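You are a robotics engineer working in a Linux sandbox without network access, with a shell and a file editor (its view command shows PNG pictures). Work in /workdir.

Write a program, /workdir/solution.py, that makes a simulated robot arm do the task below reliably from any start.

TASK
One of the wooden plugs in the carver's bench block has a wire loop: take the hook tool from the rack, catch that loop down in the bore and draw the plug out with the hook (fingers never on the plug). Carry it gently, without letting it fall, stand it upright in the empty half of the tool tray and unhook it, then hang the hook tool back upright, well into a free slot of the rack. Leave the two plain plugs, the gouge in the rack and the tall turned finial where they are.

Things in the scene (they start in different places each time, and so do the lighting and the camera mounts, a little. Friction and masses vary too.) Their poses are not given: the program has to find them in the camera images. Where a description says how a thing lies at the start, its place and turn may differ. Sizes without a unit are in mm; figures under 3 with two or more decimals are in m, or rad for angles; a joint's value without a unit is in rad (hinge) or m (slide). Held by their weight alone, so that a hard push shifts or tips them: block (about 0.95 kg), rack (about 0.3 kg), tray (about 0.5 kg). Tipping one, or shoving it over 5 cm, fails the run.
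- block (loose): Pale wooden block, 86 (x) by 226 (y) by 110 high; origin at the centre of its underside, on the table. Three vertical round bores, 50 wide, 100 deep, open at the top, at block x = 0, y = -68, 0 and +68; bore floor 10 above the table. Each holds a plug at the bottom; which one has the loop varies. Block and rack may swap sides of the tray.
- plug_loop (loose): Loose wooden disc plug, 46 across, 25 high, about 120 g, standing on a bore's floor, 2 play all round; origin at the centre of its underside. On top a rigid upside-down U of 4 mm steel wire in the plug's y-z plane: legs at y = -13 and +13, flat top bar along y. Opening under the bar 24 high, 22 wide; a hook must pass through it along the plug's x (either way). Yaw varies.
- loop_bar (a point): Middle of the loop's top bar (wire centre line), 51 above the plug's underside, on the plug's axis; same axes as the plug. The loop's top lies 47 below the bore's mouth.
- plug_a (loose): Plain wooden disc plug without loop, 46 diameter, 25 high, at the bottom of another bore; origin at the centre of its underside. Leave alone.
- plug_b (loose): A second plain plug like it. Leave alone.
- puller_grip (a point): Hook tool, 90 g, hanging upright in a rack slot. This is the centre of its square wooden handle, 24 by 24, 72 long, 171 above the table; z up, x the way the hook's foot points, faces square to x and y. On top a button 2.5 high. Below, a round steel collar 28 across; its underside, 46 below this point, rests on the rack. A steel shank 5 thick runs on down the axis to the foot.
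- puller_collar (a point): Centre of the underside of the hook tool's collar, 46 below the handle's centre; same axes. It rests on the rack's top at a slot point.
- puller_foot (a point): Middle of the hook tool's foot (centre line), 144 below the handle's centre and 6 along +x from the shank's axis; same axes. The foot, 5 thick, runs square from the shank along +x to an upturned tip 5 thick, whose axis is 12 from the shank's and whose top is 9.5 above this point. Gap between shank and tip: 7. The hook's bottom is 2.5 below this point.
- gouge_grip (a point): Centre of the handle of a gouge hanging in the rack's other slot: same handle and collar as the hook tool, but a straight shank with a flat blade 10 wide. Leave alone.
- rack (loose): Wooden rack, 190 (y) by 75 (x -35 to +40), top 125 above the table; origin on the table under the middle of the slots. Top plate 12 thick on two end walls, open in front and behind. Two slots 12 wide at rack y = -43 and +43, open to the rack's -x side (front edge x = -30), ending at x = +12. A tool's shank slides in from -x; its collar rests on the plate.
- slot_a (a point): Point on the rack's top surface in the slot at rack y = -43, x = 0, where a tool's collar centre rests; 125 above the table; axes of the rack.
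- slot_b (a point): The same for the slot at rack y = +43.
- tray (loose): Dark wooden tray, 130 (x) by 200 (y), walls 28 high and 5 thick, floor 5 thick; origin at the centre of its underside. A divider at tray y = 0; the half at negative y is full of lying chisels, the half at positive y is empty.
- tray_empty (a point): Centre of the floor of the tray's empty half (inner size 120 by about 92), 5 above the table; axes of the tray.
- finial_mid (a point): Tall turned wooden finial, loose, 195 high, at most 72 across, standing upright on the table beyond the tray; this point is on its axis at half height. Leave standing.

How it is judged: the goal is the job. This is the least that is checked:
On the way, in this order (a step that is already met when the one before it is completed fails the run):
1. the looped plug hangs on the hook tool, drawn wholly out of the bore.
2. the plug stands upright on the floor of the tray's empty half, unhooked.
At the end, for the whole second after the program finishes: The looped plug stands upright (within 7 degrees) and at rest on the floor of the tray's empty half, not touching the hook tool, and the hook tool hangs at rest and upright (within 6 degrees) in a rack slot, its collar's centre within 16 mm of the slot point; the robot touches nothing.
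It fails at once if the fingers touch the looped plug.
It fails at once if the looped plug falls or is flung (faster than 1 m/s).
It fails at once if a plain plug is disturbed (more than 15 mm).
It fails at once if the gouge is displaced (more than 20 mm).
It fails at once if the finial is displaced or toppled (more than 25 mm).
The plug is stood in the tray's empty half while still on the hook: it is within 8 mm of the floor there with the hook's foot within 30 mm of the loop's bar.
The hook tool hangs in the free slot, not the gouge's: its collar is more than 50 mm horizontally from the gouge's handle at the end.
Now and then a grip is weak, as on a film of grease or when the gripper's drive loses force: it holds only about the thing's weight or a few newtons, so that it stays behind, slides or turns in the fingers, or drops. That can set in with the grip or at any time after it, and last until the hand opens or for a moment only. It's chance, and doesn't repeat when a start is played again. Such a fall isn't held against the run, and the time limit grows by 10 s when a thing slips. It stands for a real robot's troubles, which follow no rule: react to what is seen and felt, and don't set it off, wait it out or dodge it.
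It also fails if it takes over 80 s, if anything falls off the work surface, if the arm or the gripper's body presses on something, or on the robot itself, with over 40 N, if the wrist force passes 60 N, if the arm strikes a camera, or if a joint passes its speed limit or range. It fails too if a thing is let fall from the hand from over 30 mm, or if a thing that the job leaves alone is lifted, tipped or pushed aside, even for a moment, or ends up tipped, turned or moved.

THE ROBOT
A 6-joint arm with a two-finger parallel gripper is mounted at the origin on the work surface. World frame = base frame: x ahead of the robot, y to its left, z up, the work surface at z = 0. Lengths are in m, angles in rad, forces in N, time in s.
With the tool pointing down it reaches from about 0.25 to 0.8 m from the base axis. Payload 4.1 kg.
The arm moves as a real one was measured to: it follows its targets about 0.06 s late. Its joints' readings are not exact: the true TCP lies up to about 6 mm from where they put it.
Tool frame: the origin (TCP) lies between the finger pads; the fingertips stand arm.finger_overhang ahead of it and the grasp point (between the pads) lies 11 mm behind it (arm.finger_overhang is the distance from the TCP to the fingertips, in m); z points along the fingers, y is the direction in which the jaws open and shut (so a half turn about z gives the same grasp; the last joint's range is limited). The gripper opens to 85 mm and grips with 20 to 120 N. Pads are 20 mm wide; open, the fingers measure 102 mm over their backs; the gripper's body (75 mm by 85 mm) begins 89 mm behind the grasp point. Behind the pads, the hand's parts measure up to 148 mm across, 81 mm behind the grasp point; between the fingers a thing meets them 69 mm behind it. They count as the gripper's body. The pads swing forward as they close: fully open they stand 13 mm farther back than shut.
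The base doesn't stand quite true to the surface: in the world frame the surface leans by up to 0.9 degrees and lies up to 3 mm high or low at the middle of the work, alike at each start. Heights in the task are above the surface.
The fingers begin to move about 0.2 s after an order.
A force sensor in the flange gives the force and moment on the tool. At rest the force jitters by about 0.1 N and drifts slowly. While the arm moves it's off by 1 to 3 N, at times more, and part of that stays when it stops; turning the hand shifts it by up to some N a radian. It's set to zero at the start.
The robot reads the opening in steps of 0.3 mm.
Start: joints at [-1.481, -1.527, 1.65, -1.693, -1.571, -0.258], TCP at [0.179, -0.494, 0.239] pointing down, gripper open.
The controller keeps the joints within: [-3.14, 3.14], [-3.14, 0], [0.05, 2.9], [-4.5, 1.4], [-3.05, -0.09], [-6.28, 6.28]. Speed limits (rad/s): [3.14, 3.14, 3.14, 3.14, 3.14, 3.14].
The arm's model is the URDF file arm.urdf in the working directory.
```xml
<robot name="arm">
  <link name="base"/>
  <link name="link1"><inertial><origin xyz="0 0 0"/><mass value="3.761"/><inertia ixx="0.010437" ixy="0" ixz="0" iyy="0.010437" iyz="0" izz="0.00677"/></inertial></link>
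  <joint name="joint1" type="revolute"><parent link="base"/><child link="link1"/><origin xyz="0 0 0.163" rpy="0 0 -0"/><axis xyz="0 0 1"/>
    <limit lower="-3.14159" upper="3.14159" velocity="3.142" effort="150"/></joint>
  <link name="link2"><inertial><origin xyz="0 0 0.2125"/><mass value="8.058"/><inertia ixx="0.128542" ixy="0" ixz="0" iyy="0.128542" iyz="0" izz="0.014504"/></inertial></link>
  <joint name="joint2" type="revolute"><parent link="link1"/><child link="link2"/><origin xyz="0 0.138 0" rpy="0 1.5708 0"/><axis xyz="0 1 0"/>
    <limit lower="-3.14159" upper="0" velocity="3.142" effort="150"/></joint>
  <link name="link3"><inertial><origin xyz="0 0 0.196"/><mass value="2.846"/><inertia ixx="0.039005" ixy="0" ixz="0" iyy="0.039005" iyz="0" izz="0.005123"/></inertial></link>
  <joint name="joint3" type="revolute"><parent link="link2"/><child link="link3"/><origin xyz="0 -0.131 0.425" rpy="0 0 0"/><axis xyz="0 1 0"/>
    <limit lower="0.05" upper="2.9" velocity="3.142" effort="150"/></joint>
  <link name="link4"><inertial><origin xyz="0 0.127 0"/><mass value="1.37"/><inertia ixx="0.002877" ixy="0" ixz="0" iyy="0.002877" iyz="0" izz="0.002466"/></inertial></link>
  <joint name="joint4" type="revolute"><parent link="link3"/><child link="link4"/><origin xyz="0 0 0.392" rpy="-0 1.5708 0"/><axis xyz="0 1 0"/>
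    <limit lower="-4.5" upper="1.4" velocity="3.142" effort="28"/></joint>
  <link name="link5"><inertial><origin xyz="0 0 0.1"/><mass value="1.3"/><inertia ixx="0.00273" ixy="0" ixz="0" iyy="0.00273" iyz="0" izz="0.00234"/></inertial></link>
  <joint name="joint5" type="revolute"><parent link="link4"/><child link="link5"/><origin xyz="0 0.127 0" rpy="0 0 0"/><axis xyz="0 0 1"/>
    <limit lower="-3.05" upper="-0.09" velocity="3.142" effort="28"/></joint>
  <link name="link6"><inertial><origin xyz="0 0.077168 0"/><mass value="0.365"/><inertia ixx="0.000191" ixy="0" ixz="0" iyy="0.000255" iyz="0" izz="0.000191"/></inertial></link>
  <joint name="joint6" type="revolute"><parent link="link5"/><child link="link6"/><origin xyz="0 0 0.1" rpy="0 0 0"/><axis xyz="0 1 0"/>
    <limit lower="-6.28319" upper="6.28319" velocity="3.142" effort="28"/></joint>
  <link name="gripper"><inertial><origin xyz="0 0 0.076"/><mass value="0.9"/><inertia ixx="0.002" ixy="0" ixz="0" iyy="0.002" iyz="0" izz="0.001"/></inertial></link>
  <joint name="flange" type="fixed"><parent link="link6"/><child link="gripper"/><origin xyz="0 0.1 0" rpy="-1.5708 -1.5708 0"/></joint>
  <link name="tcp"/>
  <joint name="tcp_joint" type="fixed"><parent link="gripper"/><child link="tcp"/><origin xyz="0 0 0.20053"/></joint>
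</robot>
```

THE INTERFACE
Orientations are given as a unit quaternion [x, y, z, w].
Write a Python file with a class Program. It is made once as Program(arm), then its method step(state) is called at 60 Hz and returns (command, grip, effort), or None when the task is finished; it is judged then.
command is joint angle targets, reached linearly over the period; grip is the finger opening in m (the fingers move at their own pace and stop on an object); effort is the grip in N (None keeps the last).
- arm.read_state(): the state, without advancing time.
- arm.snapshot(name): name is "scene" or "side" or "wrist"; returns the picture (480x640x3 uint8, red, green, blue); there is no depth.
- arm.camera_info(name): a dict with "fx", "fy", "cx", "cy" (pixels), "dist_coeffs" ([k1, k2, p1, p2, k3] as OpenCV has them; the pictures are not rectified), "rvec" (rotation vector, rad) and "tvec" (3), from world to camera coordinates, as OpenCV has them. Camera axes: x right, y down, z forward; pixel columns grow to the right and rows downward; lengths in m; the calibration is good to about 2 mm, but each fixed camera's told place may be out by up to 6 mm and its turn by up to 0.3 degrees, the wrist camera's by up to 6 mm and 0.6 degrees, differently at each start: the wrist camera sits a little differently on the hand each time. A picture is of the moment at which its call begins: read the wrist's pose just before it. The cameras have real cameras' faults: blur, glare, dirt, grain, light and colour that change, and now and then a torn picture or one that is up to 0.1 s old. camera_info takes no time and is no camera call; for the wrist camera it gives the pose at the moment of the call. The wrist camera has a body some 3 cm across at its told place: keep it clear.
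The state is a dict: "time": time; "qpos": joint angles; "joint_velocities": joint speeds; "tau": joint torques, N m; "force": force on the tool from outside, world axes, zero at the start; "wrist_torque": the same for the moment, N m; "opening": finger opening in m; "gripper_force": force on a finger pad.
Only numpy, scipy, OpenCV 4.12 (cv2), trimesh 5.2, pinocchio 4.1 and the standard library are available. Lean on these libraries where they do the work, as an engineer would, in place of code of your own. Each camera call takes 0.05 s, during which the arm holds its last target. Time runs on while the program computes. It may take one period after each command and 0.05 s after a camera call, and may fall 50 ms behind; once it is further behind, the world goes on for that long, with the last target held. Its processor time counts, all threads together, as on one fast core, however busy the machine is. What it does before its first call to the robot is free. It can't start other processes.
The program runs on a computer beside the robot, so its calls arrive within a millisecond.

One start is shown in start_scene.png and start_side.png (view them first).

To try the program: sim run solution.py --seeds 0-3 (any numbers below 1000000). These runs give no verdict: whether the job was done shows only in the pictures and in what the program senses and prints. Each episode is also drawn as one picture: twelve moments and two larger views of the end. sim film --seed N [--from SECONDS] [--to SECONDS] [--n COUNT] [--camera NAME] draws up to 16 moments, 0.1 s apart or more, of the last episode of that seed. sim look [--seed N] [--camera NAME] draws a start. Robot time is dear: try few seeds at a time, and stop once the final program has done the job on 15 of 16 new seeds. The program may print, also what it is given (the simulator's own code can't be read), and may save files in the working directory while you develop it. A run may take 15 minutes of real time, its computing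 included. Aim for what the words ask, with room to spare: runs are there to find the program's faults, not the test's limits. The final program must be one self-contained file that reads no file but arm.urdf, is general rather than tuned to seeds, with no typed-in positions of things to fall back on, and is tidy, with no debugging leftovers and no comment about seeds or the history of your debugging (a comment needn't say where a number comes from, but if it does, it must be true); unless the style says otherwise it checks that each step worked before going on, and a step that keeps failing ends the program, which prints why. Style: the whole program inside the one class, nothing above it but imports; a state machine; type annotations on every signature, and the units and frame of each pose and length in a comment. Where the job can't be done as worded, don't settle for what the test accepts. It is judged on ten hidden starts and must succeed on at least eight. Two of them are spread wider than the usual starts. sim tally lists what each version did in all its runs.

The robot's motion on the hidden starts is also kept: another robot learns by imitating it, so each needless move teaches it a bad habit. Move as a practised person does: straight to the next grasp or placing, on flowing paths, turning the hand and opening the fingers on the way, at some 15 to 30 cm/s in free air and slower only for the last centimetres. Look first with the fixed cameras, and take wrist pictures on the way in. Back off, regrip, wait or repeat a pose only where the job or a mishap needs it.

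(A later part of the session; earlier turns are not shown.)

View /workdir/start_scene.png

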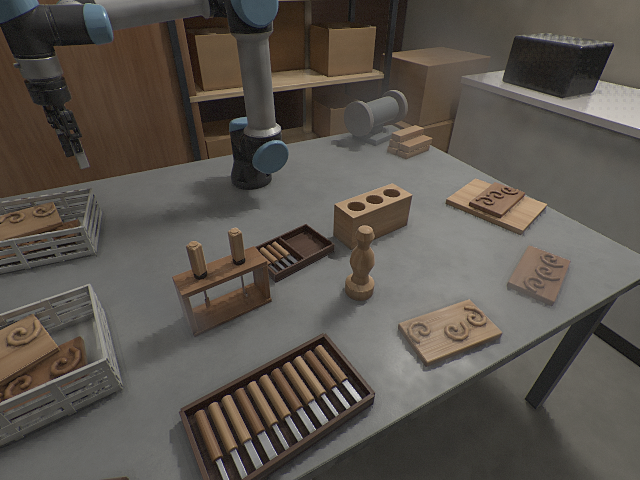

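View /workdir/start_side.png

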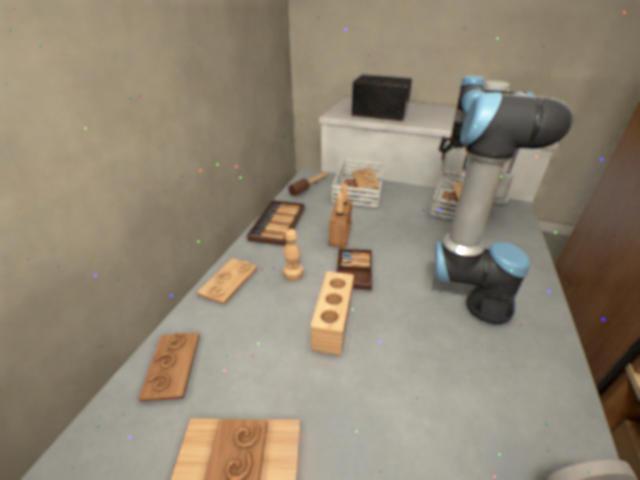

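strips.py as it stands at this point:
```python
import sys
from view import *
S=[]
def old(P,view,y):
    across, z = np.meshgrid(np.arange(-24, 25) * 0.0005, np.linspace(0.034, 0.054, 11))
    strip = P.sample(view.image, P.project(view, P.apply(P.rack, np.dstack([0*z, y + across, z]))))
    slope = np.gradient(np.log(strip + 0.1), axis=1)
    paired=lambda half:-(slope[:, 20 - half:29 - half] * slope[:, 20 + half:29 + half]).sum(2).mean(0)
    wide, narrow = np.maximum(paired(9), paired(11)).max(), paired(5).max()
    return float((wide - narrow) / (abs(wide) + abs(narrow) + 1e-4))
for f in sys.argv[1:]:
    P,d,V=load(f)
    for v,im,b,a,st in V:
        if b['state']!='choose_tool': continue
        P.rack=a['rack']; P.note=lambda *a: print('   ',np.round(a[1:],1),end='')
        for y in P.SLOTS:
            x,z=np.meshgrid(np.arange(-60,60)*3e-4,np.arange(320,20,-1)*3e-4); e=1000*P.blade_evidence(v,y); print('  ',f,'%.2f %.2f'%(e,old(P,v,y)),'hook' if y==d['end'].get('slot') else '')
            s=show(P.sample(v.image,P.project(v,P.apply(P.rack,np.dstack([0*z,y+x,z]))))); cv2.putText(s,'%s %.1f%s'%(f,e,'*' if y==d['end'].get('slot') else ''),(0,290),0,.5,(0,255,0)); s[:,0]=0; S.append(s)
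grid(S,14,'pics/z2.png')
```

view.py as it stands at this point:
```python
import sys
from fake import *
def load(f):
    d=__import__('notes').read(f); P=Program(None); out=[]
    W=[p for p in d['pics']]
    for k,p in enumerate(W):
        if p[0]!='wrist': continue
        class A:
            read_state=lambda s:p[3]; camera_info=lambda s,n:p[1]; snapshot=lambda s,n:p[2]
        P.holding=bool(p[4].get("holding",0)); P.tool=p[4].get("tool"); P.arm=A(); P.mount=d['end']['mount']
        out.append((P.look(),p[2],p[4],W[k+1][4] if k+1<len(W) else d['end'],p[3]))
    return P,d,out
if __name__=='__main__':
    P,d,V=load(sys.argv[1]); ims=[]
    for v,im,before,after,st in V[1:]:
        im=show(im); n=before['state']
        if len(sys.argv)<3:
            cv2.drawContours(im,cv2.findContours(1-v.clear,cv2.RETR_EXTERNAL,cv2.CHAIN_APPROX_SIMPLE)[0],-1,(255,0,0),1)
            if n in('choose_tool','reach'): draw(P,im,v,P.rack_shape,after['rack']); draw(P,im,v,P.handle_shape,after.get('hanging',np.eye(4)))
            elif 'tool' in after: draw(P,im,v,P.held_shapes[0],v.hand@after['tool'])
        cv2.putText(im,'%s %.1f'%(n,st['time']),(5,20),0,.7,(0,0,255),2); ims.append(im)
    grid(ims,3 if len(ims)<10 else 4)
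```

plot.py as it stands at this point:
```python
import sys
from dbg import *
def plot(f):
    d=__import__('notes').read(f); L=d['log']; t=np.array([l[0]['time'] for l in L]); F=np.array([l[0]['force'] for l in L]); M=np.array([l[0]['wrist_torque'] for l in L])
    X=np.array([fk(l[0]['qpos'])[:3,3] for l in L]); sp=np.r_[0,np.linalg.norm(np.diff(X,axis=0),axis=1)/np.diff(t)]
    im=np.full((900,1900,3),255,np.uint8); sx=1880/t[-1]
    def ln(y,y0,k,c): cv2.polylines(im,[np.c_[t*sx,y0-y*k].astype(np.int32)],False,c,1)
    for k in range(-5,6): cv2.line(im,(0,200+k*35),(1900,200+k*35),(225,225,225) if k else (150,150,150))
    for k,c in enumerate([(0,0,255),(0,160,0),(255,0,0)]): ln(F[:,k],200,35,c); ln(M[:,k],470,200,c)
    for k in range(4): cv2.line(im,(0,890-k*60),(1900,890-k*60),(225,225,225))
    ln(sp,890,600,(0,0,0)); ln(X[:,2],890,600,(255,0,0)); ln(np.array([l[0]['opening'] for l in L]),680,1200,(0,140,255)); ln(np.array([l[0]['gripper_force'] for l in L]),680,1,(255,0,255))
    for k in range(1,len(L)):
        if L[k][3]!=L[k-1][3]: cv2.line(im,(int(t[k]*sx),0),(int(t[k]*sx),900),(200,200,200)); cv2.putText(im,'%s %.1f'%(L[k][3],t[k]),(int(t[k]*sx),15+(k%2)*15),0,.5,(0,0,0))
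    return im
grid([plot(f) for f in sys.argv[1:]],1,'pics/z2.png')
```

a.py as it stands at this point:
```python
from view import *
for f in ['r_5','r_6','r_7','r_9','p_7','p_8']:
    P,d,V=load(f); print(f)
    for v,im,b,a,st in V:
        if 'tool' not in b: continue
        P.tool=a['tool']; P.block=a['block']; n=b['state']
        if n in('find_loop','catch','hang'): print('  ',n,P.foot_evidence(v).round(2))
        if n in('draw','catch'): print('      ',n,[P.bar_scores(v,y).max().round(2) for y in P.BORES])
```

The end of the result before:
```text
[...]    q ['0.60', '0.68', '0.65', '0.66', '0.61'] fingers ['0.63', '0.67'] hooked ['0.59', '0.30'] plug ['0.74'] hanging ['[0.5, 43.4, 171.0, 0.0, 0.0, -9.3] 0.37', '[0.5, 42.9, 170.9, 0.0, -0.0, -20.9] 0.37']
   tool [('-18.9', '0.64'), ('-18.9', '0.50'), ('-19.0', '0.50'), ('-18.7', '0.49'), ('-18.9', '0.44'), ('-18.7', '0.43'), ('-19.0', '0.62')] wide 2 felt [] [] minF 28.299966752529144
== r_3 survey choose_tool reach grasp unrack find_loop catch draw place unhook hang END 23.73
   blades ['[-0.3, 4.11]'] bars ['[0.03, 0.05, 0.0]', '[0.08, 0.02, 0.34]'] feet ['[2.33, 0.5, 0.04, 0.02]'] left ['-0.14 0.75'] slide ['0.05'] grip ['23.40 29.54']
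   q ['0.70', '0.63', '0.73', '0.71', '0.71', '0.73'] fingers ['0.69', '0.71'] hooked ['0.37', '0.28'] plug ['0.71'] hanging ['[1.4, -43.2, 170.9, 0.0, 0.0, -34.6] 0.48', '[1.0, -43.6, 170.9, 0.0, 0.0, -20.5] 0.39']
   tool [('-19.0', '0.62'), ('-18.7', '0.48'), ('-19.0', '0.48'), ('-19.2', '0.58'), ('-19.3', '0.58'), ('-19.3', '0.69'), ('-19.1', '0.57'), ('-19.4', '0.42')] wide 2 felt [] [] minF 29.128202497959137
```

```bash
cd /workdir; python3 strips.py r_0 r_1 r_2 r_3 >/dev/null; cp pics/z2.png pics/z3.png; python3 view.py r_3 raw; python3 plot.py r_2 r_3
```

View /workdir/pics/z3.png

View /workdir/pics/z.png

View /workdir/pics/z2.png

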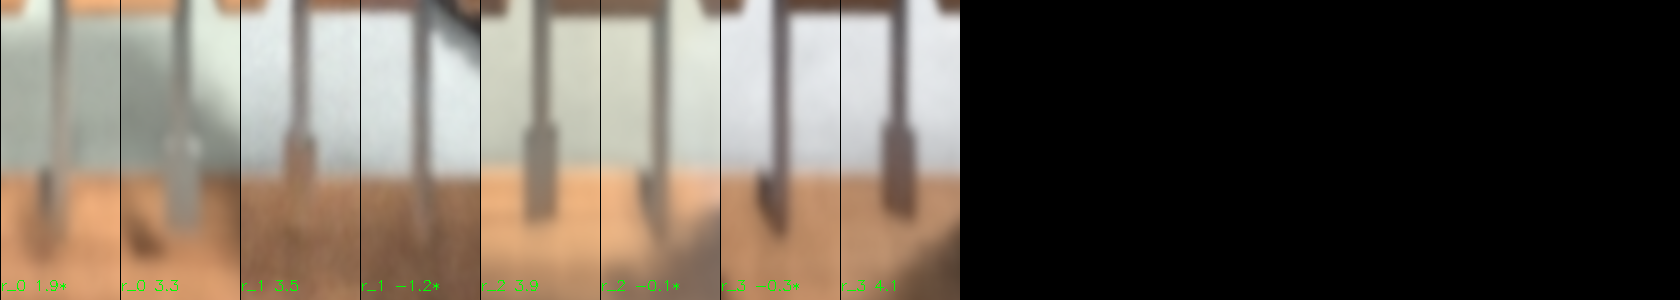

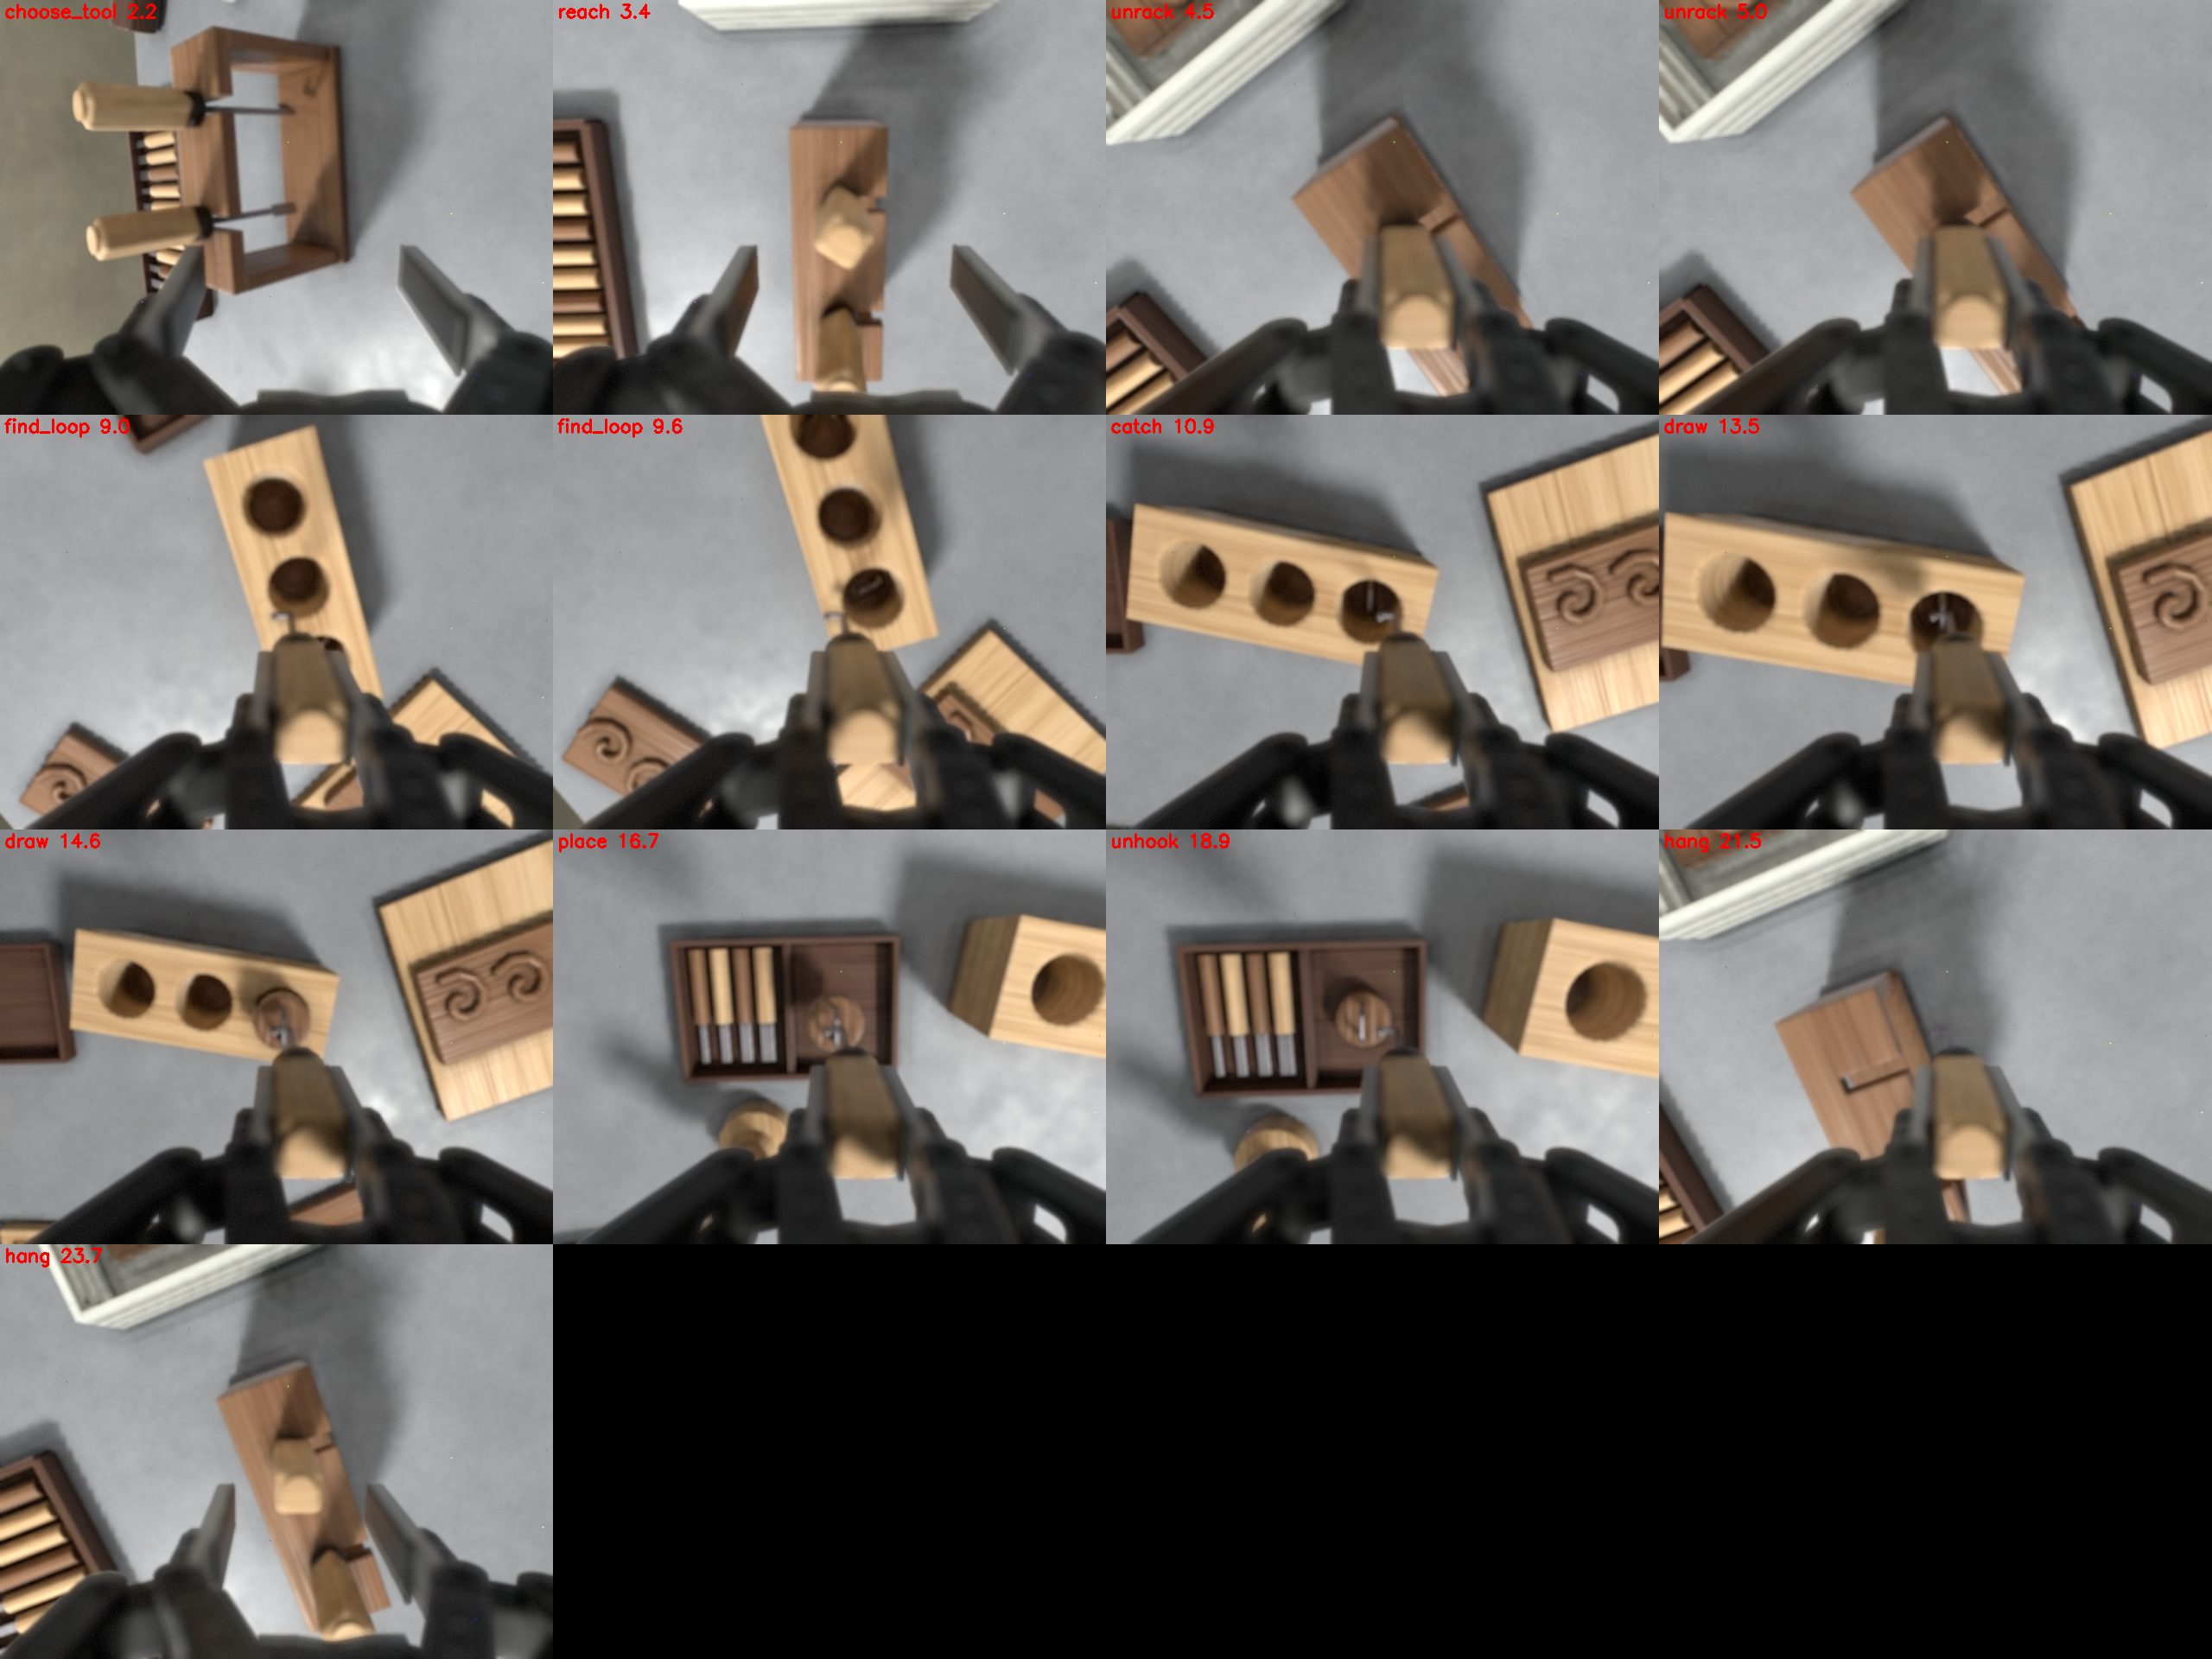

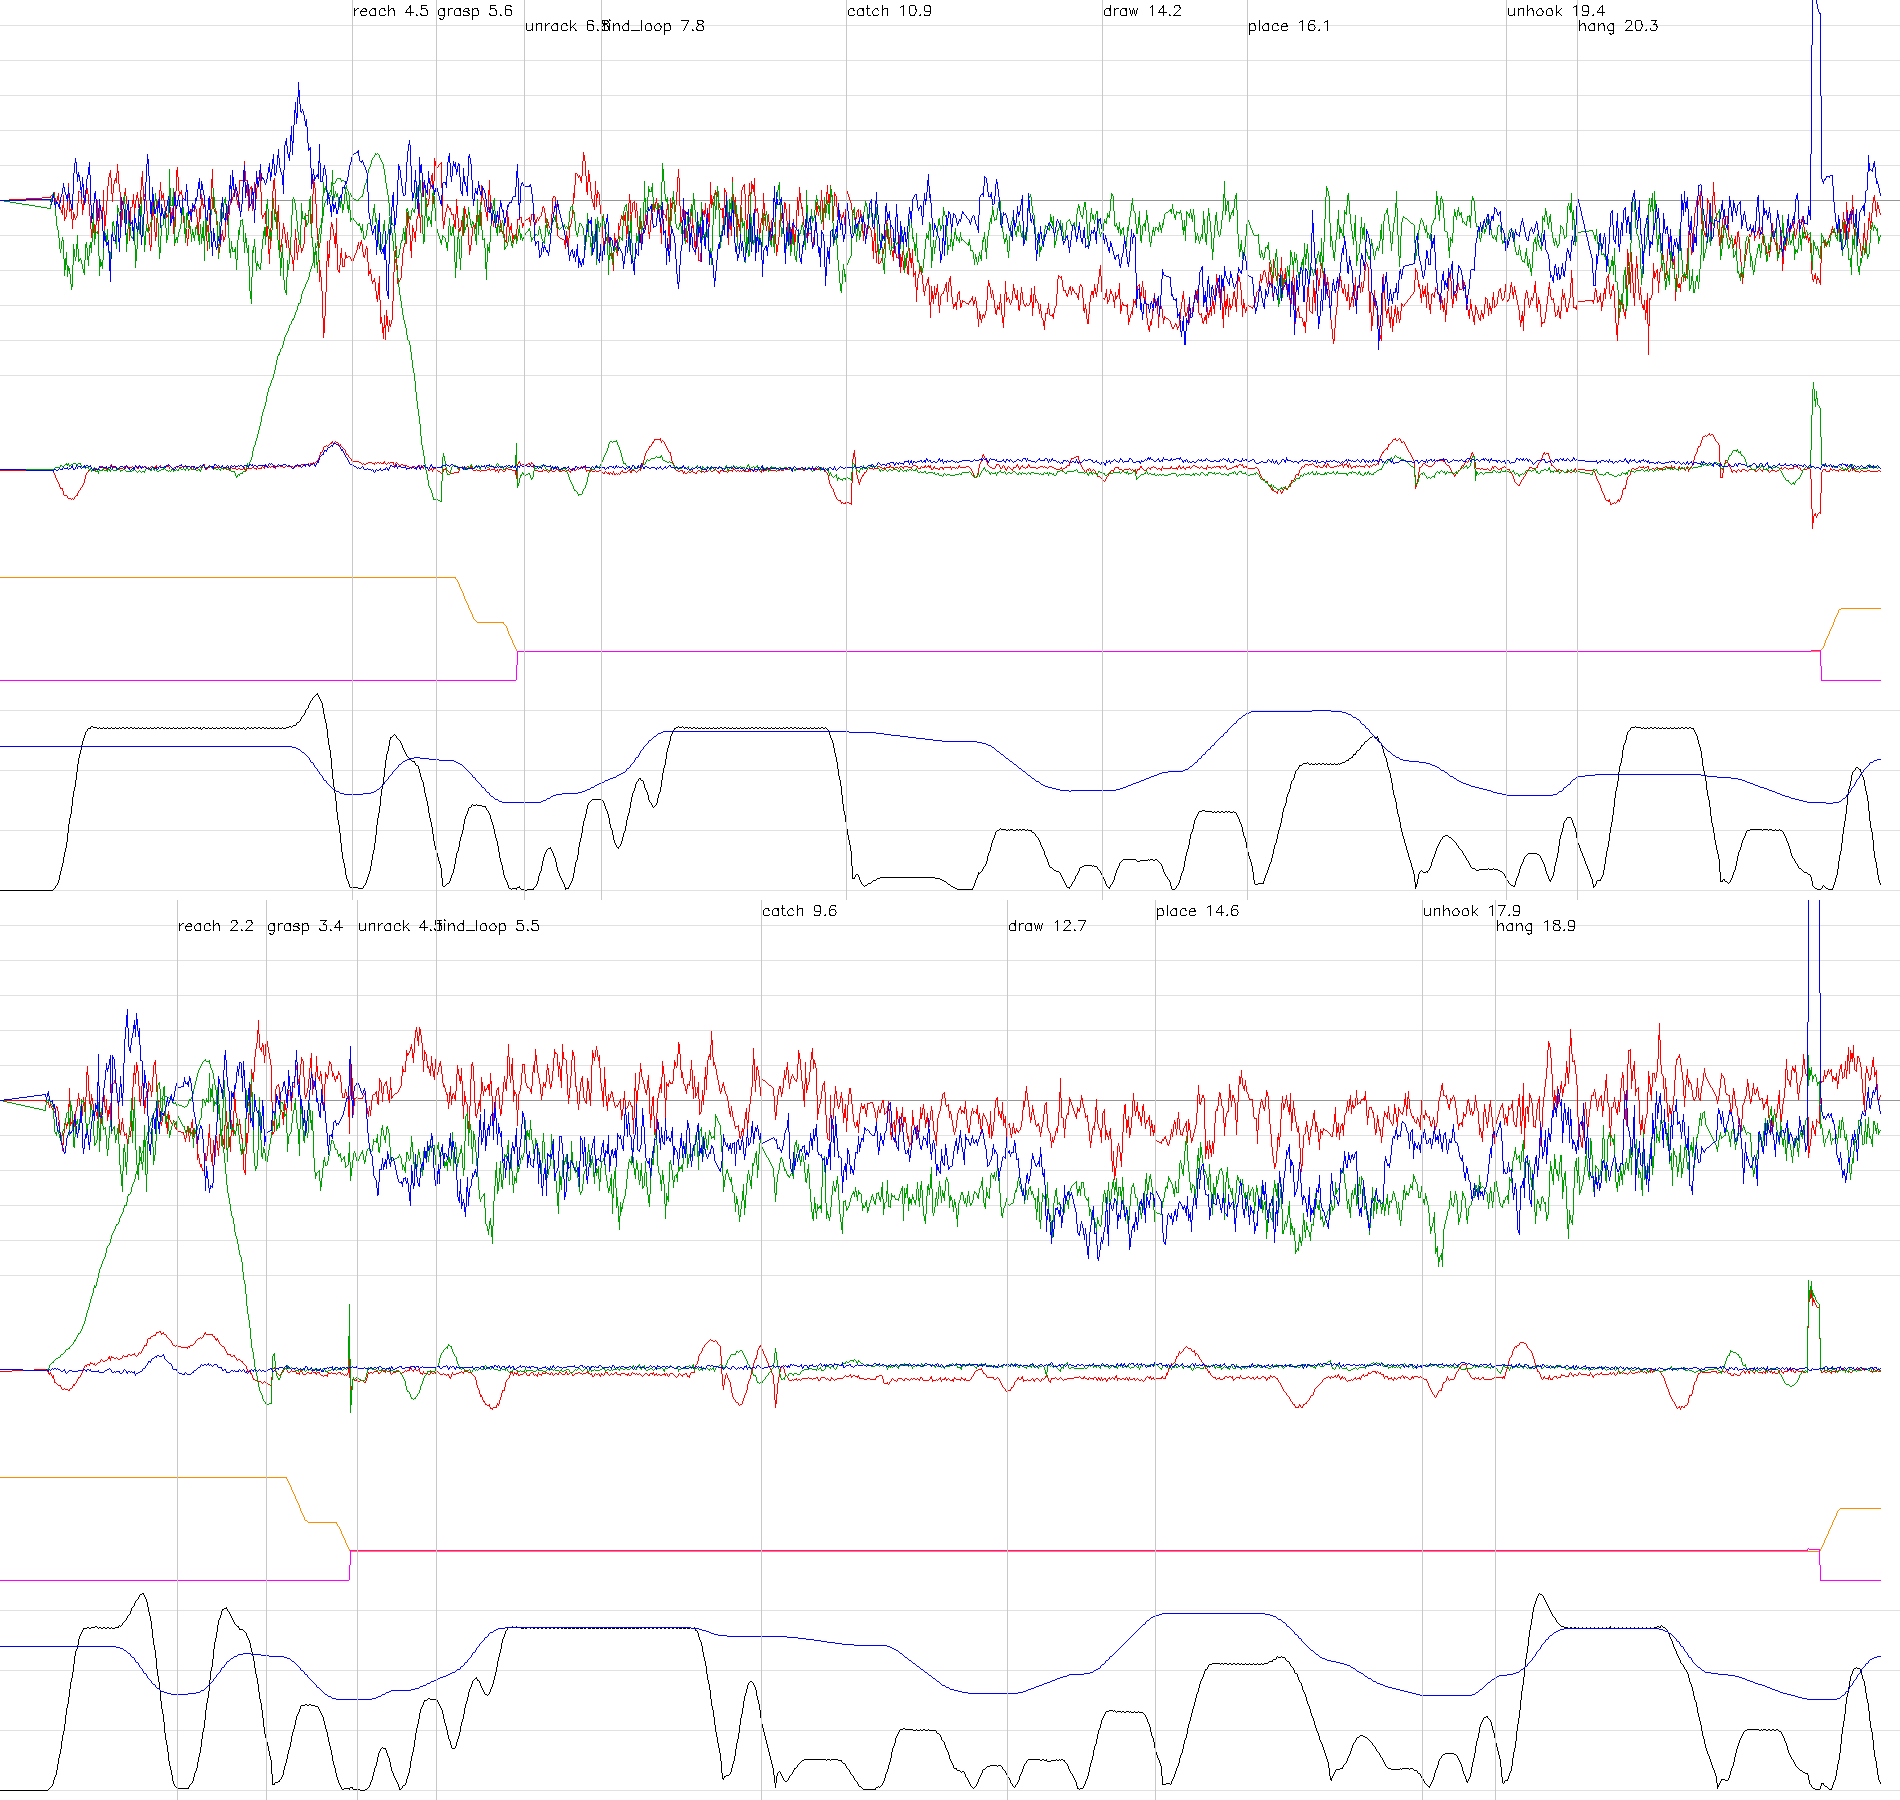

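```bash
cd /workdir; cat > a.py <<'E'
from view import *
def ev(self,view,rack,slot,lo,hi,az=False):
    step = 0.00025
    across, z = np.meshgrid(np.arange(-50, 51) * step, np.r_[np.linspace(0.061, 0.075, 12), np.linspace(lo, hi, 12)])
    if az:
        b=self.apply(rack,(0,slot,0)); sd=np.cross([0,0,1],view.pose[:3,3]-b); sd/=np.linalg.norm(sd); pts=b+across[...,None]*sd+z[...,None]*rack[:3,2]
    else: pts=self.apply(rack, np.dstack([0 * z, slot + across, z]))
    strip = self.sample(view.image, self.project(view, pts))
    slope = cv2.Sobel(cv2.GaussianBlur(np.log(strip + 0.1), (9, 1), 0), -1, 1, 0, ksize=1)
    slope = np.concatenate([slope, 3 * (slope - slope.mean(2, keepdims=True))], 2)
    opposed = -(slope[:12, 24:57] * slope[:12, 44:77]).sum(2)
    centre = 34 + np.sqrt(np.maximum(opposed, 0)).sum(0).argmax()
    offsets = np.arange(4, 30); growth = []
    for side in (-1, 1):
        edge = np.linalg.norm(slope[:, centre + side * offsets].reshape(2, 4, 3, len(offsets), 6).mean(2), axis=3).mean(1)
        weight = (edge - edge.min(1, keepdims=True)) ** 4 + 1e-20
        shank, end = weight @ offsets / weight.sum(1) * step
        growth.append(end - min(shank, 0.0032))
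    pairs = [-(slope[12:, 34 - k:67 - k, :3] * slope[12:, 34 + k:67 + k, :3]).sum(2).mean(0) for k in (10, 18, 22)]
    narrow, wide = (p[max(centre - 40, 0):centre - 27].max() for p in (pairs[0], np.maximum(*pairs[1:])))
    return min(growth)*1000, 2 * (wide - narrow) / (abs(wide) + abs(narrow) + 1e-4)
for f in 'r_5 r_6 r_7 r_9 p_7 p_8 r_0 r_1 r_2 r_3'.split():
    P,d,V=load(f); h=float(d['end']['slot'])
    for v,im,b,a,st in V:
        if b['state']!='choose_tool': continue
        print(f,*[' | %5.1f %5.1f : %5.1f %5.1f'%(*ev(P,v,a['rack'],h,*z),*ev(P,v,a['rack'],-h,*z)) for z in ((.036,.052),(.047,.055),(.043,.055))],end='')
        sc=P.make_view(d['pics'][1][1],np.mean([p[2] for p in d['pics'] if p[0]=='scene'][:2],0)); r,q=P.fit([sc],P.full_rack_shape,a['rack'],(.004,.004,.004,0,0,.01),800)
        print(' || scene %5.1f %5.1f : %5.1f %5.1f'%(*ev(P,sc,r,h,.04,.054,1),*ev(P,sc,r,-h,.04,.054,1)))
E
python3 a.py
```

```text
r_5  |   0.3  -1.0 :   3.0   1.5  |   0.0  -1.4 :   2.2   1.3  |   0.1  -1.3 :   2.4   1.2 || scene  -0.0  -1.2 :   1.9   0.6
r_6  |   0.0  -0.9 :   1.4   0.3  |  -0.4   0.5 :  -0.3  -1.3  |  -0.0  -0.2 :   1.2  -0.9 || scene  -0.0  -0.7 :  -1.1   0.9
r_7  |  -0.1  -1.6 :   0.2  -0.7  |  -0.1  -1.5 :   0.0  -0.7  |  -0.1  -1.6 :   0.1  -0.7 || scene  -0.1  -0.4 :   1.5  -0.1
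r_9  |   0.6  -0.0 :   1.6   0.9  |   0.4  -0.7 :   0.6   0.1  |   0.5  -0.5 :   0.9   0.4 || scene   0.0  -0.9 :   2.1   0.8
p_7  |  -0.4  -1.3 :   0.6  -0.6  |  -0.1  -1.6 :   0.6  -0.7  |  -0.2  -1.7 :   0.6  -0.7 || scene  -0.1  -0.4 :   1.5  -0.0
p_8  |   0.8  -1.3 :   0.9   0.6  |  -0.1   0.5 :   1.0   0.3  |   0.5   0.1 :   0.9   0.5 || scene   0.6  -0.2 :  -0.4  -0.3
p_8  |   0.3  -0.1 :   1.7   0.8  |  -0.2  -1.0 :  -0.4  -0.2  |   0.2  -0.6 :   1.8   0.1 || scene   0.6  -0.2 :  -0.2  -0.4
r_0  |   0.3   1.6 :   2.0   1.2  |   0.1   0.9 :   2.2   1.4  |  -0.1   0.8 :   2.2   1.4 || scene   0.0  -0.6 :   0.6   0.2
r_1  |  -0.0  -1.1 :   1.9   1.6  |  -0.1  -1.3 :   1.9   1.7  |  -0.0  -1.2 :   1.9   1.6 || scene   0.7  -0.0 :  -0.7  -0.3
r_2  |  -0.1   0.0 :   2.2   1.7  |  -0.1  -1.3 :   2.3   1.8  |  -0.2  -1.3 :   2.3   1.7 || scene  -1.7   0.6 :  -0.2   1.8
r_3  |   0.0  -0.3 :   2.4   1.7  |  -0.1  -1.5 :   2.4   1.6  |  -0.1  -1.6 :   2.4   1.6 || scene  -0.3  -1.2 :   0.8   0.1
```

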